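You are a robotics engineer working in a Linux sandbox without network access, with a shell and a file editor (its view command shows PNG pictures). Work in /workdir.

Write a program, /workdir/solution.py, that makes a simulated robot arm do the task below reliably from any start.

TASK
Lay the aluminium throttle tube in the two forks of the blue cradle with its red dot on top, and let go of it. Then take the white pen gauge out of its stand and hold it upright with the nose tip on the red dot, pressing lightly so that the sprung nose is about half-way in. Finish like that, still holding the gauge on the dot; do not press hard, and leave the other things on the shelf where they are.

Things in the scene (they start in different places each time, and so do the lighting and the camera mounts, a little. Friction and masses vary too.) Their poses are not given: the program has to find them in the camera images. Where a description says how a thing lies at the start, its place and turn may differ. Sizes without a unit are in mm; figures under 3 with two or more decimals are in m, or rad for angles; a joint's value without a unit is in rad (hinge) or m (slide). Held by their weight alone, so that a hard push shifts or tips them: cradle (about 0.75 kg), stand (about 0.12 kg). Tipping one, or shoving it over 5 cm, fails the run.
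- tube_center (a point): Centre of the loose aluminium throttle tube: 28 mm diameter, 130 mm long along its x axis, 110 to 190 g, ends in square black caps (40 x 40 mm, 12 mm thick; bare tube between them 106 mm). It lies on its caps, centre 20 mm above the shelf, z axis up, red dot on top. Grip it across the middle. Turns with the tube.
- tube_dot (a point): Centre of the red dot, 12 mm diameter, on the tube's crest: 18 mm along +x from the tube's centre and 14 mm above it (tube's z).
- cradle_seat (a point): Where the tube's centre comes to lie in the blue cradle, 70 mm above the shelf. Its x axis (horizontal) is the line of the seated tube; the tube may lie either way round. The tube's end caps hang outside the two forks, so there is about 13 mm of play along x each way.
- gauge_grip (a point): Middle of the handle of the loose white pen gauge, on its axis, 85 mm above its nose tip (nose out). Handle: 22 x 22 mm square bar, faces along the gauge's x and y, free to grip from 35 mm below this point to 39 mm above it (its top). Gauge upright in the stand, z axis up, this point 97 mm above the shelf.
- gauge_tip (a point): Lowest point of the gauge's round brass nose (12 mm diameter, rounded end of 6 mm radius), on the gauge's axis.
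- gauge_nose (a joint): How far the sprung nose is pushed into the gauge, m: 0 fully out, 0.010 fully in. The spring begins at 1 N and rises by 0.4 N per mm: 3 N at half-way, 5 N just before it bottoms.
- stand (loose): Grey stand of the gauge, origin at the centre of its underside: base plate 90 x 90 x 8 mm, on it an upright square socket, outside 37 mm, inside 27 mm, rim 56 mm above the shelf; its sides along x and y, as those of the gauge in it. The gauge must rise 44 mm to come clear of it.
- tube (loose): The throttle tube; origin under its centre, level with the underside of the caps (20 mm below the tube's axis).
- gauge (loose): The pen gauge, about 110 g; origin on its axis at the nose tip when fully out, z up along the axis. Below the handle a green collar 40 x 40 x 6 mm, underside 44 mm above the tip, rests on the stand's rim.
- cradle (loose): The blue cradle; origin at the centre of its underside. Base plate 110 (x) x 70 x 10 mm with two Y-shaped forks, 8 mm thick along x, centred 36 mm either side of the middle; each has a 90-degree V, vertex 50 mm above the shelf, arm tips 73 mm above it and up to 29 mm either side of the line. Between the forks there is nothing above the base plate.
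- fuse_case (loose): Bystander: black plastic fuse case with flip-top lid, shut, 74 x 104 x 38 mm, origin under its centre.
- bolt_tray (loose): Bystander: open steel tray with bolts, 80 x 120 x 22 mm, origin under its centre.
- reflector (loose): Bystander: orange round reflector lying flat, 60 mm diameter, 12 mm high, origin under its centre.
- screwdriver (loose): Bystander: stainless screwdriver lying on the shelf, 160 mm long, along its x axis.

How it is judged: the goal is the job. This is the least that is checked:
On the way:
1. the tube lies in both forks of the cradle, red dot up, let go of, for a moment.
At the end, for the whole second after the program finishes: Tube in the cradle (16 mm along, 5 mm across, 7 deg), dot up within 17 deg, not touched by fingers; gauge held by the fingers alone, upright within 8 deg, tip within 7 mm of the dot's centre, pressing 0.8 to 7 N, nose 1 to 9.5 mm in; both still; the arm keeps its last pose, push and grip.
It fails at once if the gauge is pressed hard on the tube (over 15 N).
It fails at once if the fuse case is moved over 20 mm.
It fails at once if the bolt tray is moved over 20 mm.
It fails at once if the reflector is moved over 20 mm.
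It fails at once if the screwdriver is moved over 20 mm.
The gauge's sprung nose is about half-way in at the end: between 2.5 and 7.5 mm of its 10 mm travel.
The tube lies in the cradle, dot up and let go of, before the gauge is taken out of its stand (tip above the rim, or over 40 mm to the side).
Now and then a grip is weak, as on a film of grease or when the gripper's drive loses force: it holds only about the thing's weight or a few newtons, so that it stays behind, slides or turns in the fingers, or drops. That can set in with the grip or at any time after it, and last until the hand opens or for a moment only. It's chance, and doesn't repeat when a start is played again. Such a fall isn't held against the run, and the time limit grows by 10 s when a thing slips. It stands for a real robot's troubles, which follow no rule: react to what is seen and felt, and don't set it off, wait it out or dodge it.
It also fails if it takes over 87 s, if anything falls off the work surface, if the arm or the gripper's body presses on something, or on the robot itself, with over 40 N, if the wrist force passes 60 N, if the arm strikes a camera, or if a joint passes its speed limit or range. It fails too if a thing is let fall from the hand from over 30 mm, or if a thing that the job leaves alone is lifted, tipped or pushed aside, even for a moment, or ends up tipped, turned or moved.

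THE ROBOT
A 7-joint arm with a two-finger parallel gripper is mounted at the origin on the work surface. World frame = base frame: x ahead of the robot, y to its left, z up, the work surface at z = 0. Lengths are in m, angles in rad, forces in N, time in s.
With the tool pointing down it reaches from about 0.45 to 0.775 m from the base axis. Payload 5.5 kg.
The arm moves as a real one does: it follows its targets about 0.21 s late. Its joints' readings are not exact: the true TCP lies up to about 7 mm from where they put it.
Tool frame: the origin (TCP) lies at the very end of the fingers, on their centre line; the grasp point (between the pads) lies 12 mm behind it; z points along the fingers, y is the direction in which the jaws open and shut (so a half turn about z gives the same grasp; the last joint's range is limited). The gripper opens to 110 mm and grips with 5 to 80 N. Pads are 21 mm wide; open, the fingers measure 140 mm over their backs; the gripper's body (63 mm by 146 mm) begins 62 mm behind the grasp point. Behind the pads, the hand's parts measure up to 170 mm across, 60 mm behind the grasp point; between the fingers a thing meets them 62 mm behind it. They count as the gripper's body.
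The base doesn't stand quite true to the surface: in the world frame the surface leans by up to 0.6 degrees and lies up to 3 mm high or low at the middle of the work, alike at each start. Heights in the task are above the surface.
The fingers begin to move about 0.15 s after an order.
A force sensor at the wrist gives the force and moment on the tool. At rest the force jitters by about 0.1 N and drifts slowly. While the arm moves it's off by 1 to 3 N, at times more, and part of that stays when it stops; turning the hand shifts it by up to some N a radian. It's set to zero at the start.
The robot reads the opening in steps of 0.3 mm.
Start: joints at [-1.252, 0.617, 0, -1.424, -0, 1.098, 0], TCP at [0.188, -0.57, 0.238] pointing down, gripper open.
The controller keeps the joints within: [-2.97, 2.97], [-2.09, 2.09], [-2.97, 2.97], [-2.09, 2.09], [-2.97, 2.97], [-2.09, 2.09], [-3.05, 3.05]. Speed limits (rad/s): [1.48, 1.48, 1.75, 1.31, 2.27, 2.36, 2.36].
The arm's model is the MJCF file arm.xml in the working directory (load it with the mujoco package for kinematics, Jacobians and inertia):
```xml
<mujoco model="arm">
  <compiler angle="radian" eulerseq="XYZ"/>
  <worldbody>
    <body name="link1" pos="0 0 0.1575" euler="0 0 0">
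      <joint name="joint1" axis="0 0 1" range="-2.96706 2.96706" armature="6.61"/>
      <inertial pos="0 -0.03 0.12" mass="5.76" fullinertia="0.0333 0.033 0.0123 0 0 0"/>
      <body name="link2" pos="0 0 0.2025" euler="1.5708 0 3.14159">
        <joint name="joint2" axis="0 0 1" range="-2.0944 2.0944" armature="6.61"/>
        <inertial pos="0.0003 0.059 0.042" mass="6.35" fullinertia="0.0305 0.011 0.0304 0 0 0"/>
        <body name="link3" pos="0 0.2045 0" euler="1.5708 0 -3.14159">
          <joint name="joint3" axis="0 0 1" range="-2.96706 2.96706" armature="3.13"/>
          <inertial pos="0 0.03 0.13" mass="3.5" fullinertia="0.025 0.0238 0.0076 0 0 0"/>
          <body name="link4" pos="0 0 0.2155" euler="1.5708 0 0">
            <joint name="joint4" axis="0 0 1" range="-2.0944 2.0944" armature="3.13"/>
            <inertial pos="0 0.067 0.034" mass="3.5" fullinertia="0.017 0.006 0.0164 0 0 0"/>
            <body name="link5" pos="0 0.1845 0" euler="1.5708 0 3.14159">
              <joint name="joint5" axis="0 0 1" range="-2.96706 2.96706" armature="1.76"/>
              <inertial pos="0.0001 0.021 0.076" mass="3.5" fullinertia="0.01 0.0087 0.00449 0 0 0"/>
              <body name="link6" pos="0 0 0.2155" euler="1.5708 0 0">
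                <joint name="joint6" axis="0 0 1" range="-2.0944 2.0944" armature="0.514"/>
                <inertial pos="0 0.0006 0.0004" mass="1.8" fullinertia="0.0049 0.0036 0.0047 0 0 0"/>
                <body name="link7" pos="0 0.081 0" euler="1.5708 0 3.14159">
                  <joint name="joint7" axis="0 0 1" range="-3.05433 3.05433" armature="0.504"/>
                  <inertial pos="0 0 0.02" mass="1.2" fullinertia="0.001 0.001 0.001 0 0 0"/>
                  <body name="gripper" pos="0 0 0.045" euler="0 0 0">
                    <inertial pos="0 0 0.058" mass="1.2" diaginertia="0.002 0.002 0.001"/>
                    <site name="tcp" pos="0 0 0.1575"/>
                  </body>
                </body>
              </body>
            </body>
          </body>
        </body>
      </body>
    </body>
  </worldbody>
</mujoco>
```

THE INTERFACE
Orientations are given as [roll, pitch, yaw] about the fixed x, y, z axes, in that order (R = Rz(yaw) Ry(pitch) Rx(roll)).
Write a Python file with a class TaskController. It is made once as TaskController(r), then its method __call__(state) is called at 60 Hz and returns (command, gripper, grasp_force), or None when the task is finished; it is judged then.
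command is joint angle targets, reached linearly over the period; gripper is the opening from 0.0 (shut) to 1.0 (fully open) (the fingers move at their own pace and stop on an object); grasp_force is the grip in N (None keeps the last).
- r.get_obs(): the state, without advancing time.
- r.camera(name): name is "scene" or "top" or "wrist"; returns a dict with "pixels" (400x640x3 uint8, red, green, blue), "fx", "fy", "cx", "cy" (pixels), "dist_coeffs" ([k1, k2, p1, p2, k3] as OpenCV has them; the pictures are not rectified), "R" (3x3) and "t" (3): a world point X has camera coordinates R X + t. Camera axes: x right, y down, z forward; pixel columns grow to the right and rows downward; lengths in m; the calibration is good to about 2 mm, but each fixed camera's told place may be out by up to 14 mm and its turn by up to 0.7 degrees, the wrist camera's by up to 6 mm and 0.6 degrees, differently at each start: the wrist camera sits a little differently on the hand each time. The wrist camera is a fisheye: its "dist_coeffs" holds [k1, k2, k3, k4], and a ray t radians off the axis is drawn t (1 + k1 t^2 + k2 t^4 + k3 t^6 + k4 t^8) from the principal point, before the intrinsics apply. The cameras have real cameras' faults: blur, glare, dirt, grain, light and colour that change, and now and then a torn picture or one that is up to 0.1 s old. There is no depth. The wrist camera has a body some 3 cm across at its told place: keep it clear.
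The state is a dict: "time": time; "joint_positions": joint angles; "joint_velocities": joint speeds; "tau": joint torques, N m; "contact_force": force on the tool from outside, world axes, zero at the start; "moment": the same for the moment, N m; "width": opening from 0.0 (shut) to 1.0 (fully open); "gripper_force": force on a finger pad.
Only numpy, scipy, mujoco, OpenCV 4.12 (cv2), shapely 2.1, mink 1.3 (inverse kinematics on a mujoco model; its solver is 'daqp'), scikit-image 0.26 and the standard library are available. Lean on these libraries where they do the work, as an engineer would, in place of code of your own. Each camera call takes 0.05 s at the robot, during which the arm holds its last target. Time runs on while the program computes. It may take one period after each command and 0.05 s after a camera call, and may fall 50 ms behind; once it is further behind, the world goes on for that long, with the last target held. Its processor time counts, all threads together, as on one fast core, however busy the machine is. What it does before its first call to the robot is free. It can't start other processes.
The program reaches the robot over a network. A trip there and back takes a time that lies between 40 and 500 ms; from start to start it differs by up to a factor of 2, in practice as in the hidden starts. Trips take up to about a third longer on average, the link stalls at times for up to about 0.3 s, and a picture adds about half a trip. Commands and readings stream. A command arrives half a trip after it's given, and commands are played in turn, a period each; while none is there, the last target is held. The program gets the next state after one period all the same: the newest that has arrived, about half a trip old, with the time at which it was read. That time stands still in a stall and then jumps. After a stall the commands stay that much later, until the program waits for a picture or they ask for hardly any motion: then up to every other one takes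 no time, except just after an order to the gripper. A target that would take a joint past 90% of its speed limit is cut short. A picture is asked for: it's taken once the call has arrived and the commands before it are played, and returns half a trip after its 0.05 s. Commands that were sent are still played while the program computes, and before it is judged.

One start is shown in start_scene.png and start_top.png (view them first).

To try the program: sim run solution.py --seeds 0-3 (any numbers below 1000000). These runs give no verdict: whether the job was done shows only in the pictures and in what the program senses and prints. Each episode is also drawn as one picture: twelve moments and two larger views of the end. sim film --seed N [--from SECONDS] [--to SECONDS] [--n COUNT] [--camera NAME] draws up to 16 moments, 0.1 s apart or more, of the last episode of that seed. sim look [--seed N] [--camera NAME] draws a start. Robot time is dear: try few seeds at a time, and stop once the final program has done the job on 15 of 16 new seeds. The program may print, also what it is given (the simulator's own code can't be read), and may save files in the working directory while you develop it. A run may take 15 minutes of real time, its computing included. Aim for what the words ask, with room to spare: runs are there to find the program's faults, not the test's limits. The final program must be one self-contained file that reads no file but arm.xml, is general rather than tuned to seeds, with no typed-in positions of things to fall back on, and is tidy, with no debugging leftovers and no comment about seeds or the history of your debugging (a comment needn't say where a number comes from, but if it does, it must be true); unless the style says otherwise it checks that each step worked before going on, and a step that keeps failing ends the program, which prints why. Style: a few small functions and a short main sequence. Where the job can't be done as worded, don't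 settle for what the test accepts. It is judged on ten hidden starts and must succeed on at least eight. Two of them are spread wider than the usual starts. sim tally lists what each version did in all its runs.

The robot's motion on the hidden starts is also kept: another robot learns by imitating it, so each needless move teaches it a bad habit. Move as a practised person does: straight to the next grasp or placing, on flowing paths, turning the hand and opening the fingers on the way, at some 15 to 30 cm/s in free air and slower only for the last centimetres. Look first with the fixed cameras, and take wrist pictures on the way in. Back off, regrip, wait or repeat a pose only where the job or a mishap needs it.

View /workdir/start_scene.png

View /workdir/start_top.png

```bash
cd /workdir; ls -la; sim --help; sim run --help; sim look --help; sim film --help; nproc; python -V
```

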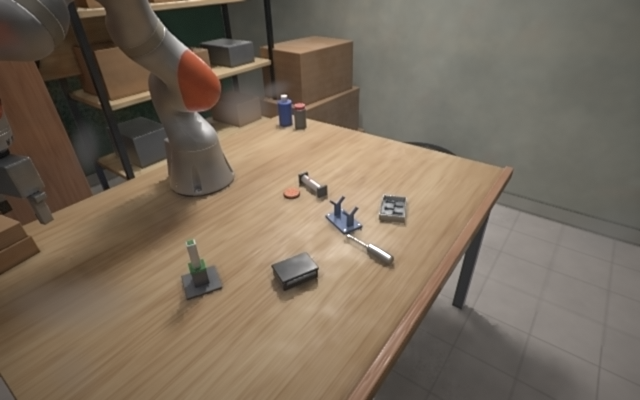

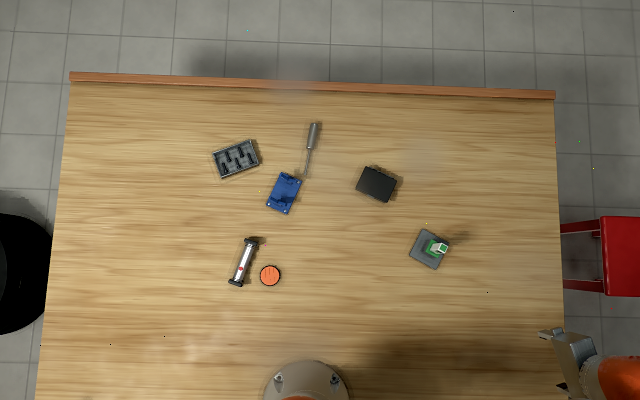

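```text
total 516
drwxr-xr-x  3 agent agent   4096 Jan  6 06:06 .
drwxr-xr-x 23 root  root    4096 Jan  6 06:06 ..
-rw-r--r--  1 agent agent   2241 Jan  1  1970 arm.xml
drwxr-xr-x  2 agent agent   4096 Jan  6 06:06 pics
-rw-r--r--  1 agent agent 268962 Jan  1  1970 start_scene.png
-rw-r--r--  1 agent agent 239807 Jan  1  1970 start_top.png
usage: sim [-h] {run,look,film,tally} ...

positional arguments:
  {run,look,film,tally}

options:
  -h, --help            show this help message and exit
usage: sim run [-h] [--seeds SEEDS] [--film] program

positional arguments:
  program

options:
  -h, --help     show this help message and exit
  --seeds SEEDS
  --film
usage: sim look [-h] [--seed SEED] [--camera CAMERA]

options:
  -h, --help       show this help message and exit
  --seed SEED
  --camera CAMERA
usage: sim film [-h] [--seed SEED] [--from START] [--to STOP] [--n N]
                [--camera CAMERA]

options:
  -h, --help       show this help message and exit
  --seed SEED
  --from START
  --to STOP
  --n N
  --camera CAMERA
4
Python 3.13.15
```

```bash
cd /workdir; for s in 1 2 3; do sim look --seed $s; done; sim look --seed 1 --camera wrist;  sim look --seed 1 --camera top; ls pics; sim tally
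```

```text
picture: /workdir/pics/look_1.png
picture: /workdir/pics/look_2.png
picture: /workdir/pics/look_3.png
picture: /workdir/pics/look_4.png
picture: /workdir/pics/look_5.png
look_1.png
look_2.png
look_3.png
look_4.png
look_5.png
no runs yet
```

View /workdir/pics/look_1.png

View /workdir/pics/look_4.png

View /workdir/pics/look_5.png

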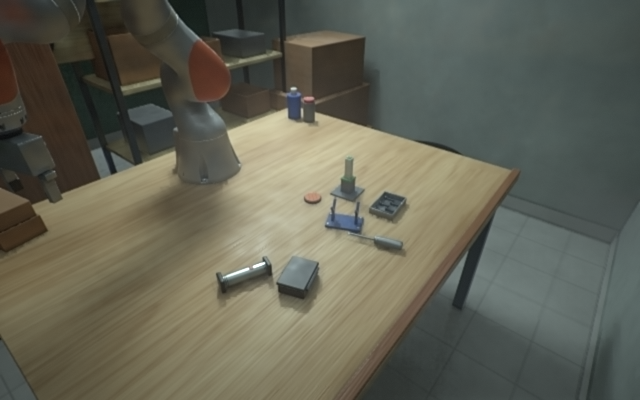

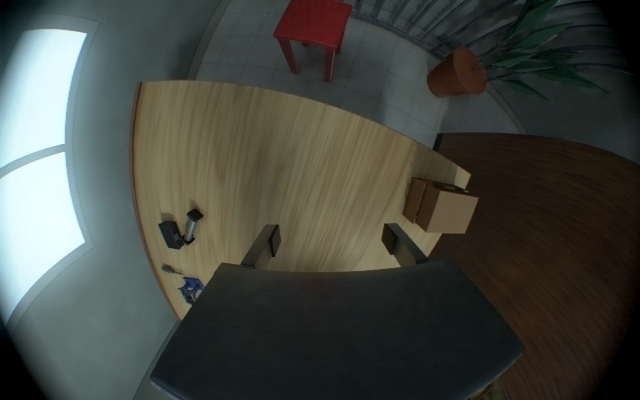

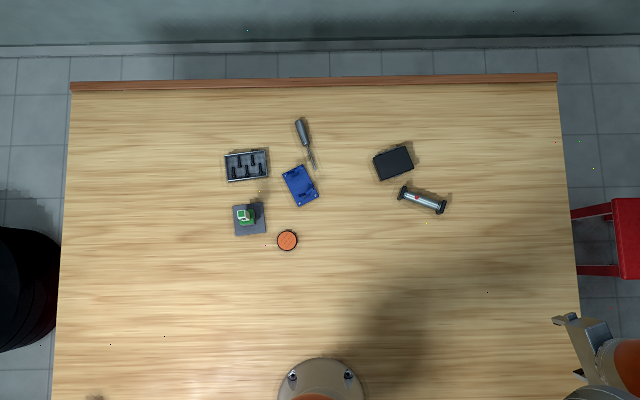

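```bash
cd /workdir; mkdir -p dev data; cat > dev/probe0.py <<'E'
import numpy as np, pickle, time, os
class TaskController:
    def __init__(s,r):
        s.r=r; s.n=0
    def __call__(s,st):
        out={}
        print(st)
        for c in ("top","scene","wrist"):
            d=s.r.camera(c); out[c]=d
            print(c,{k:np.round(v,4).tolist() for k,v in d.items() if k!='pixels'}, s.r.get_obs()['time'])
        out['st']=st
        k=len([f for f in os.listdir('data') if f.startswith('p0_')])
        pickle.dump(out,open(f'data/p0_{k}.pkl','wb'))
        return None
E
sim run dev/probe0.py --seeds 0-1; ls data
for s in 4 5 6 7 8 9 10 11 12 13 14 15; do sim look --seed $s --camera top; done
```

```text
seed 0: ran (2.15 s)
  peaks (forces smoothed over 0.04 s; joint_speed as a share of its limit): {'wrist_N': 0.04, 'joint_speed': 0.0}
  printed:
    {'time': 0.0, 'joint_positions': array([-1.25200456e+00,  6.17297720e-01,  8.74738155e-06, -1.42439769e+00,
           -1.48951810e-07,  1.09828907e+00,  8.67622143e-06]), 'joint_velocities': array([-0.00352585, -0.00202205, -0.00305698, -0.00102236,  0.00187023,
            0.00549266,  0.00047091]), 'tau': array([ 5.53811211e-01, -6.02460768e+01, -2.75294116e-01,  2.46851218e+01,
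           -6.18094666e-01, -1.45739944e-04,  5.91544495e-03]), 'contact_force': array([0., 0., 0.]), 'moment': array([-0.00208056, -0.00134578, -0.00312949]), 'gripper_force': 0.0, 'width': 0.9999004524886879}
    top {'fx': 427.635, 'fy': 427.635, 'cx': 318.22, 'cy': 199.32, 'dist_coeffs': [0.0, 0.0, 0.0, 0.0, 0.0], 'R': [[-0.013, -0.9999, -0.0003], [-0.9924, 0.0129, -0.1227], [0.1227, -0.0013, -0.9924]], 't': [-0.0038, 0.5673, 1.1729]} 0.2083
    scene {'fx': 365.2889, 'fy': 365.2889, 'cx': 319.5, 'cy': 199.5, 'dist_coeffs': [-0.05, 0.06, 0.0, 0.0, 0.0], 'R': [[0.7678, 0.6407, -0.0045], [0.3616, -0.4391, -0.8224], [-0.5289, 0.6298, -0.5688]], 't': [-0.4201, -0.1236, 1.4333]} 0.4917
    wrist {'fx': 152.5, 'fy': 152.2, 'cx': 320.5, 'cy': 197.15, 'dist_coeffs': [0.1013, -0.0175, 0.0, 0.0], 'R': [[-0.9495, -0.3138, 0.0003], [-0.2969, 0.8986, 0.323], [-0.1016, 0.3066, -0.9464]], 't': [0.0143, 0.5254, 0.576]} 0.775
seed 1: ran (2.14 s)
  peaks (forces smoothed over 0.04 s; joint_speed as a share of its limit): {'wrist_N': 0.04, 'joint_speed': 0.0}
  printed:
    {'time': 0.0, 'joint_positions': array([-1.25199905e+00,  6.17302769e-01,  1.06362924e-06, -1.42440317e+00,
            1.40746791e-06,  1.09830365e+00, -2.21408328e-06]), 'joint_velocities': array([-0.0030015 , -0.0006904 ,  0.00378413,  0.00207964,  0.00232033,
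            0.0027709 ,  0.00149819]), 'tau': array([ 5.54683436e-01, -6.02395867e+01, -2.72174048e-01,  2.46928476e+01,
           -6.12313292e-01,  2.34694545e-03,  5.81382612e-03]), 'contact_force': array([0., 0., 0.]), 'moment': array([ 0.00308821, -0.00706569,  0.00209046]), 'gripper_force': 0.0, 'width': 0.9999004524886879}
    top {'fx': 427.635, 'fy': 427.635, 'cx': 318.22, 'cy': 199.32, 'dist_coeffs': [0.0, 0.0, 0.0, 0.0, 0.0], 'R': [[-0.0201, -0.9998, -0.0092], [-0.9912, 0.0212, -0.131], [0.1312, 0.0065, -0.9913]], 't': [0.023, 0.5511, 1.1871]} 0.2
    scene {'fx': 365.2889, 'fy': 365.2889, 'cx': 319.5, 'cy': 199.5, 'dist_coeffs': [-0.05, 0.06, 0.0, 0.0, 0.0], 'R': [[0.774, 0.6332, 0.0025], [0.3447, -0.418, -0.8405], [-0.5311, 0.6514, -0.5418]], 't': [-0.4285, -0.1257, 1.4244]} 0.4917
    wrist {'fx': 152.5, 'fy': 152.2, 'cx': 320.5, 'cy': 197.15, 'dist_coeffs': [0.1013, -0.0175, 0.0, 0.0], 'R': [[-0.9495, -0.3138, 0.0003], [-0.2969, 0.8986, 0.323], [-0.1016, 0.3066, -0.9464]], 't': [0.0143, 0.5254, 0.576]} 0.7667
2 run
p0_0.pkl
p0_1.pkl
picture: /workdir/pics/look_6.png
picture: /workdir/pics/look_7.png
picture: /workdir/pics/look_8.png
picture: /workdir/pics/look_9.png
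picture: /workdir/pics/look_10.png
picture: /workdir/pics/look_11.png
picture: /workdir/pics/look_12.png
picture: /workdir/pics/look_13.png
picture: /workdir/pics/look_14.png
picture: /workdir/pics/look_15.png
picture: /workdir/pics/look_16.png
picture: /workdir/pics/look_17.png
```

```bash
cd /workdir; python -c "
import cv2,numpy as np
im=[cv2.imread(f'pics/look_{i}.png') for i in range(6,18)]
cv2.imwrite('m.png',np.vstack([np.hstack(im[i:i+3]) for i in range(0,12,3)]))
a=cv2.imread('start_top.png')[100:310,190:480]
cv2.imwrite('z.png',cv2.resize(a,None,fx=5,fy=5,interpolation=cv2.INTER_CUBIC))
"
```

View /workdir/m.png

View /workdir/z.png

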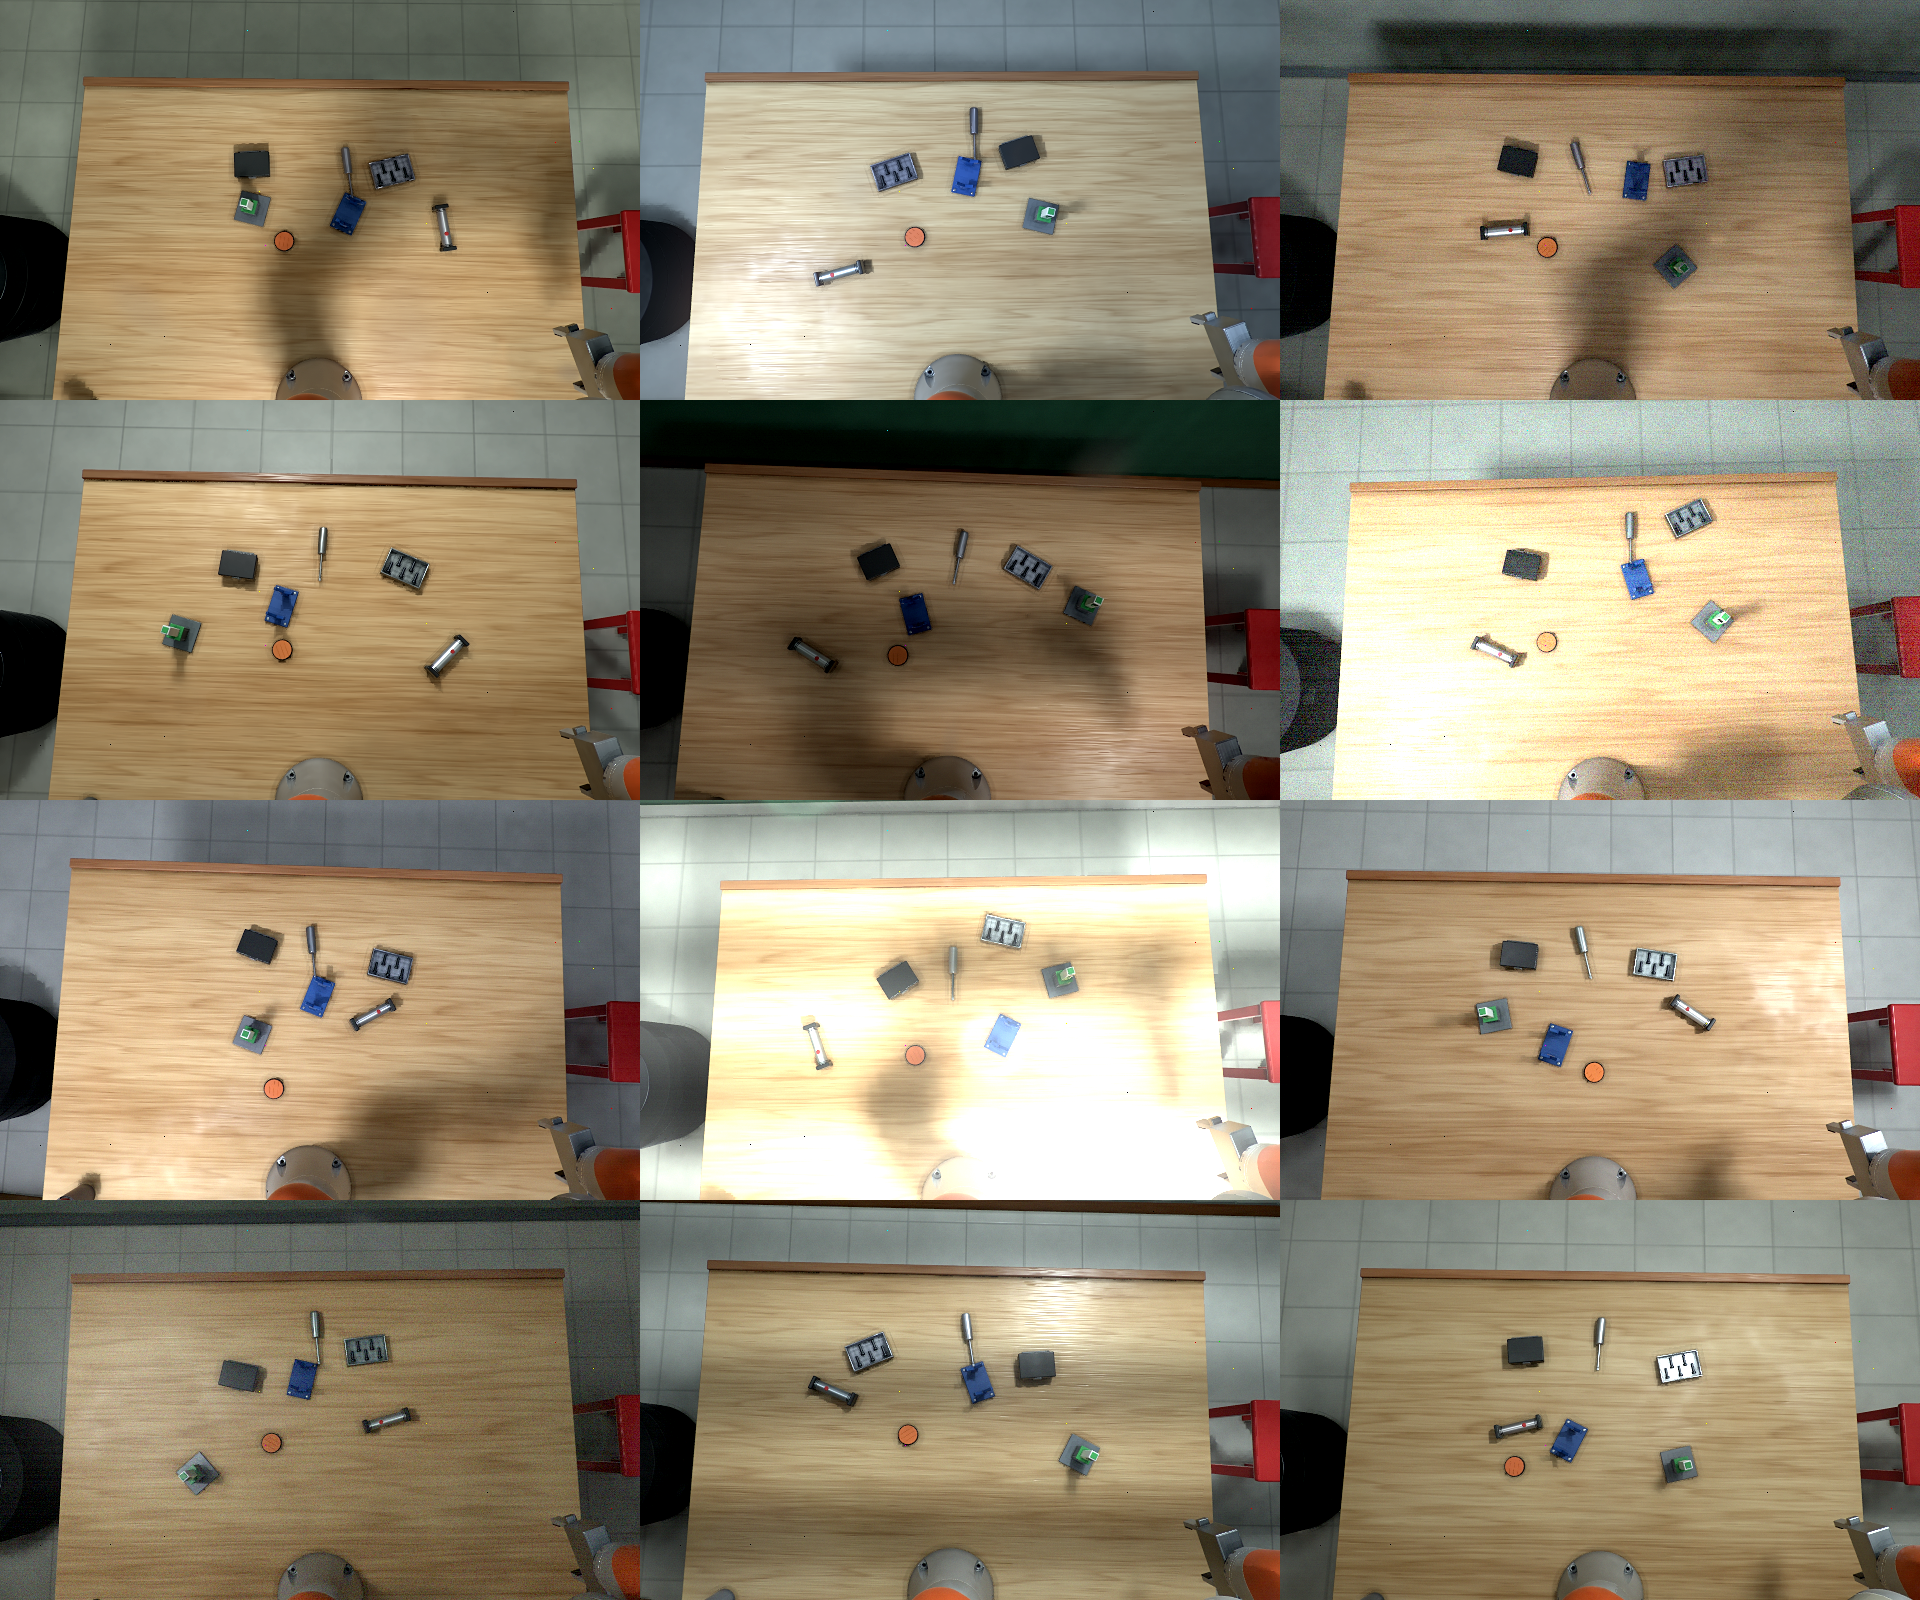

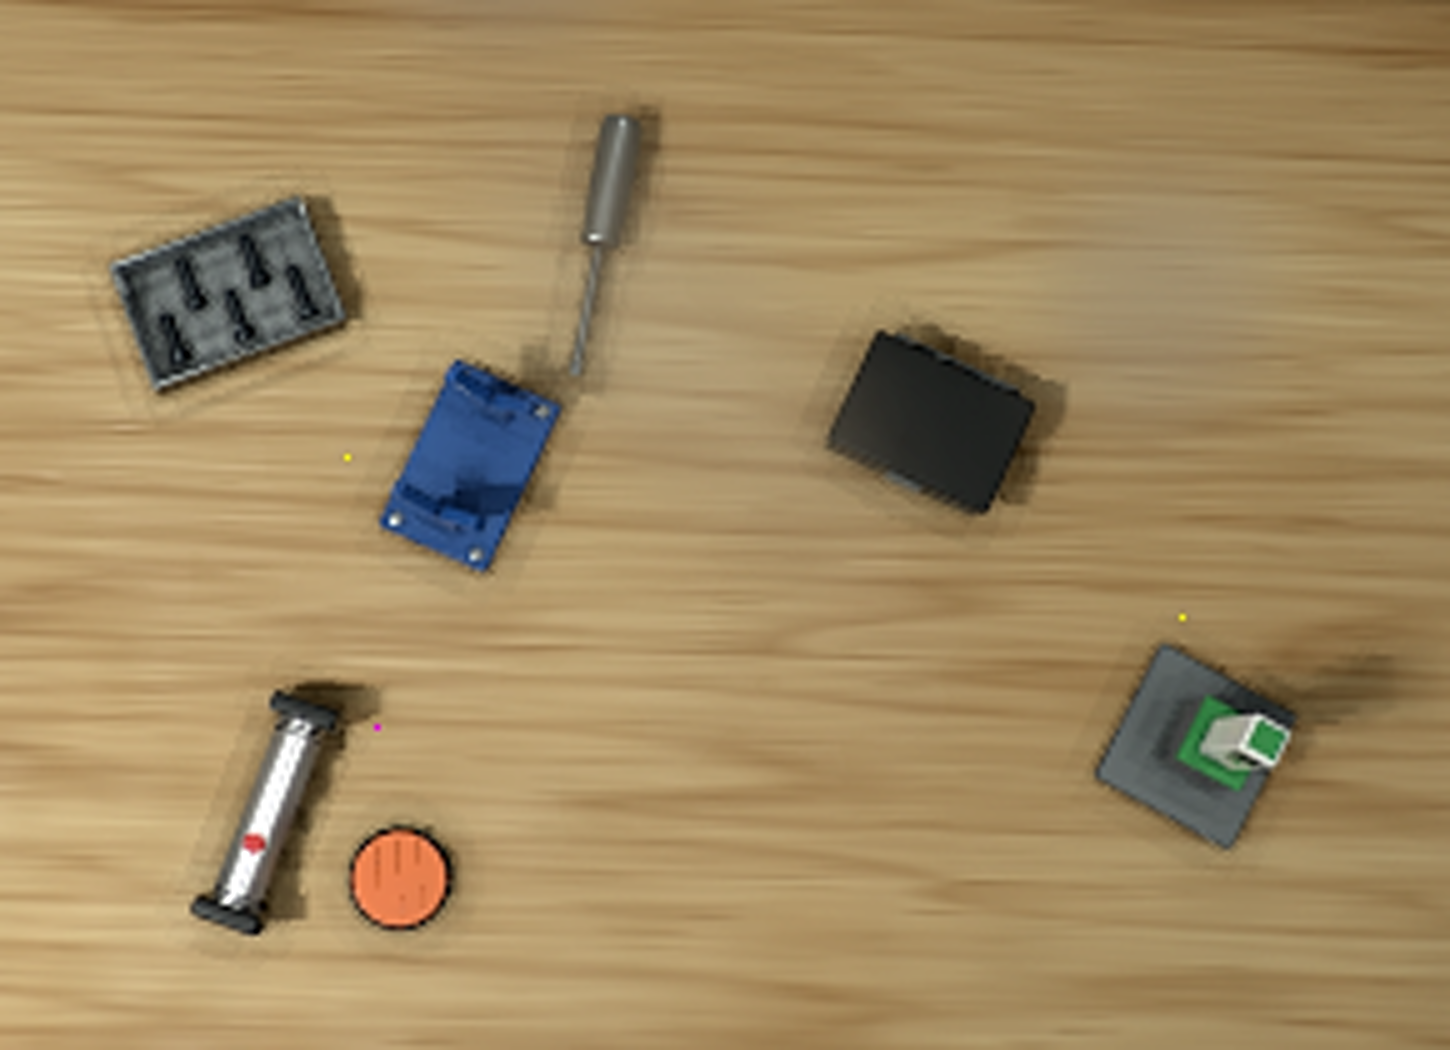

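```bash
cd /workdir; cat > dev/probe1.py <<'E'
import numpy as np, pickle, mujoco, mink
from scipy.spatial.transform import Rotation as Rot
def down(yaw): return Rot.from_euler('xyz',[np.pi,0,yaw]).as_matrix()
class TaskController:
    def __init__(s,r):
        s.m=mujoco.MjModel.from_xml_path('arm.xml'); s.c=mink.Configuration(s.m)
        s.task=mink.FrameTask('tcp','site',1.,1.); s.post=mink.PostureTask(s.m,cost=[0,0,.05,0,0,0,0]); s.post.set_target(np.zeros(7))
        s.r=r; s.g=s.main(); s.log=[]; s.pics=[]; s.w=1.
    def __call__(s,st):
        s.st=st
        try: q=next(s.g)
        except StopIteration:
            pickle.dump((s.log,s.pics),open('data/p1.pkl','wb')); return None
        s.log.append((st,q.copy())); return q,s.w,30
    def go(s,p,yaw,v=.22):
        T=s.c.get_transform_frame_to_world('tcp','site'); p0=T.translation().copy(); R0=T.rotation().as_matrix(); y0=np.arctan2(R0[1,0],R0[0,0])
        dy=(yaw-y0+np.pi)%(2*np.pi)-np.pi
        n=int(60*max(np.linalg.norm(p-p0)/v*1.3,abs(dy)/.9,.7))
        for u in np.arange(1,n+1)/n:
            u=u**3*(10-15*u+6*u*u)
            s.task.set_target(mink.SE3.from_rotation_and_translation(mink.SO3.from_matrix(down(y0+dy*u)),p0+(p-p0)*u))
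            for _ in range(2): s.c.integrate_inplace(mink.solve_ik(s.c,[s.task,s.post],1.,'daqp',1e-6),1.)
            yield s.c.q
    def wait(s,t):
        for _ in range(int(t*60)): yield s.c.q
    def pic(s,tag):
        yield from s.wait(.4)
        s.pics.append((tag,s.r.camera('wrist'),s.r.get_obs()))
    def main(s):
        s.c.update(s.st['joint_positions'])
        T=s.c.get_transform_frame_to_world('tcp','site'); print(T.as_matrix().round(3))
        top=s.r.camera('top'); w=s.r.camera('wrist'); s.pics.append(('start',w,s.r.get_obs()))
        M=np.eye(4); M[:3,:3]=w['R']; M[:3,3]=w['t']; print(np.linalg.inv(M@T.as_matrix()).round(4))
        def bp(u,v,z):
            C=-top['R'].T@top['t']; d=top['R'].T@[(u-top['cx'])/top['fx'],(v-top['cy'])/top['fy'],1]; return C+d*(z-C[2])/d[2]
        a,b=bp(251,241.5,.03),bp(235.5,283,.03); tube=(a+b)/2; ty=np.arctan2(*(a-b)[1::-1])
        cr=bp(284,193,.01); ga=bp(429,249,.008)
        print(tube,ty,cr,ga)
        xy=lambda p,z:np.array([p[0],p[1],z])
        R0=T.rotation().as_matrix(); base=np.pi if R0[0,0]<0 else 0
        s.w=.55
        for z in (.2,.15):
            yield from s.go(xy(ga,z),base-.45); yield from s.pic('gauge')
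        yield from s.go(xy(ga,.19),base-.45)
        for z in (.17,.1):
            yield from s.go(xy(cr,z),base-.4); yield from s.pic('cradle')
        for z in (.12,.06):
            yield from s.go(xy(tube,z),base+ty); yield from s.pic('tube')
        yield from s.go(xy(tube,.08),base+ty,.01); yield from s.wait(1)
        yield from s.go(xy(tube,.06),base+ty,.02); yield from s.wait(1)
        s.w=0; yield from s.wait(1.5); yield from s.pic('shut')
E
sim run dev/probe1.py --seeds 0; python -c "
import pickle,cv2,numpy as np
log,p=pickle.load(open('data/p1.pkl','rb'))
im=[cv2.resize(x[1]['pixels'][60:330,170:470,::-1],None,fx=2.2,fy=2.2,interpolation=cv2.INTER_CUBIC) for x in p]; im+=[im[0]*0]
cv2.imwrite('m.png',np.vstack([np.hstack(im[i:i+3]) for i in range(0,9,3)]))
"
```

View /workdir/m.png

```text
seed 0: ran (22.83 s)
  peaks (forces smoothed over 0.04 s; joint_speed as a share of its limit): {'wrist_N': 1.52, 'joint_speed': 0.5}
  printed:
    [[-0.313  0.95   0.001  0.188]
     [ 0.95   0.313 -0.002 -0.57 ]
     [-0.002  0.    -1.     0.238]
     [ 0.     0.     0.     1.   ]]
    [[-4.000e-04  9.459e-01  3.245e-01 -8.340e-02]
     [-1.000e+00 -3.000e-04 -4.000e-04  1.470e-02]
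     [-3.000e-04 -3.245e-01  9.459e-01 -1.377e-01]
     [ 0.000e+00  0.000e+00  0.000e+00  1.000e+00]]
    [0.39431064 0.19980166 0.03      ] -0.3549563889301824 [0.59001099 0.08738967 0.01      ] [ 0.42397477 -0.32468265  0.008     ]
seed 0 drawn, picture: /workdir/pics/film_3_0.png
1 run
```

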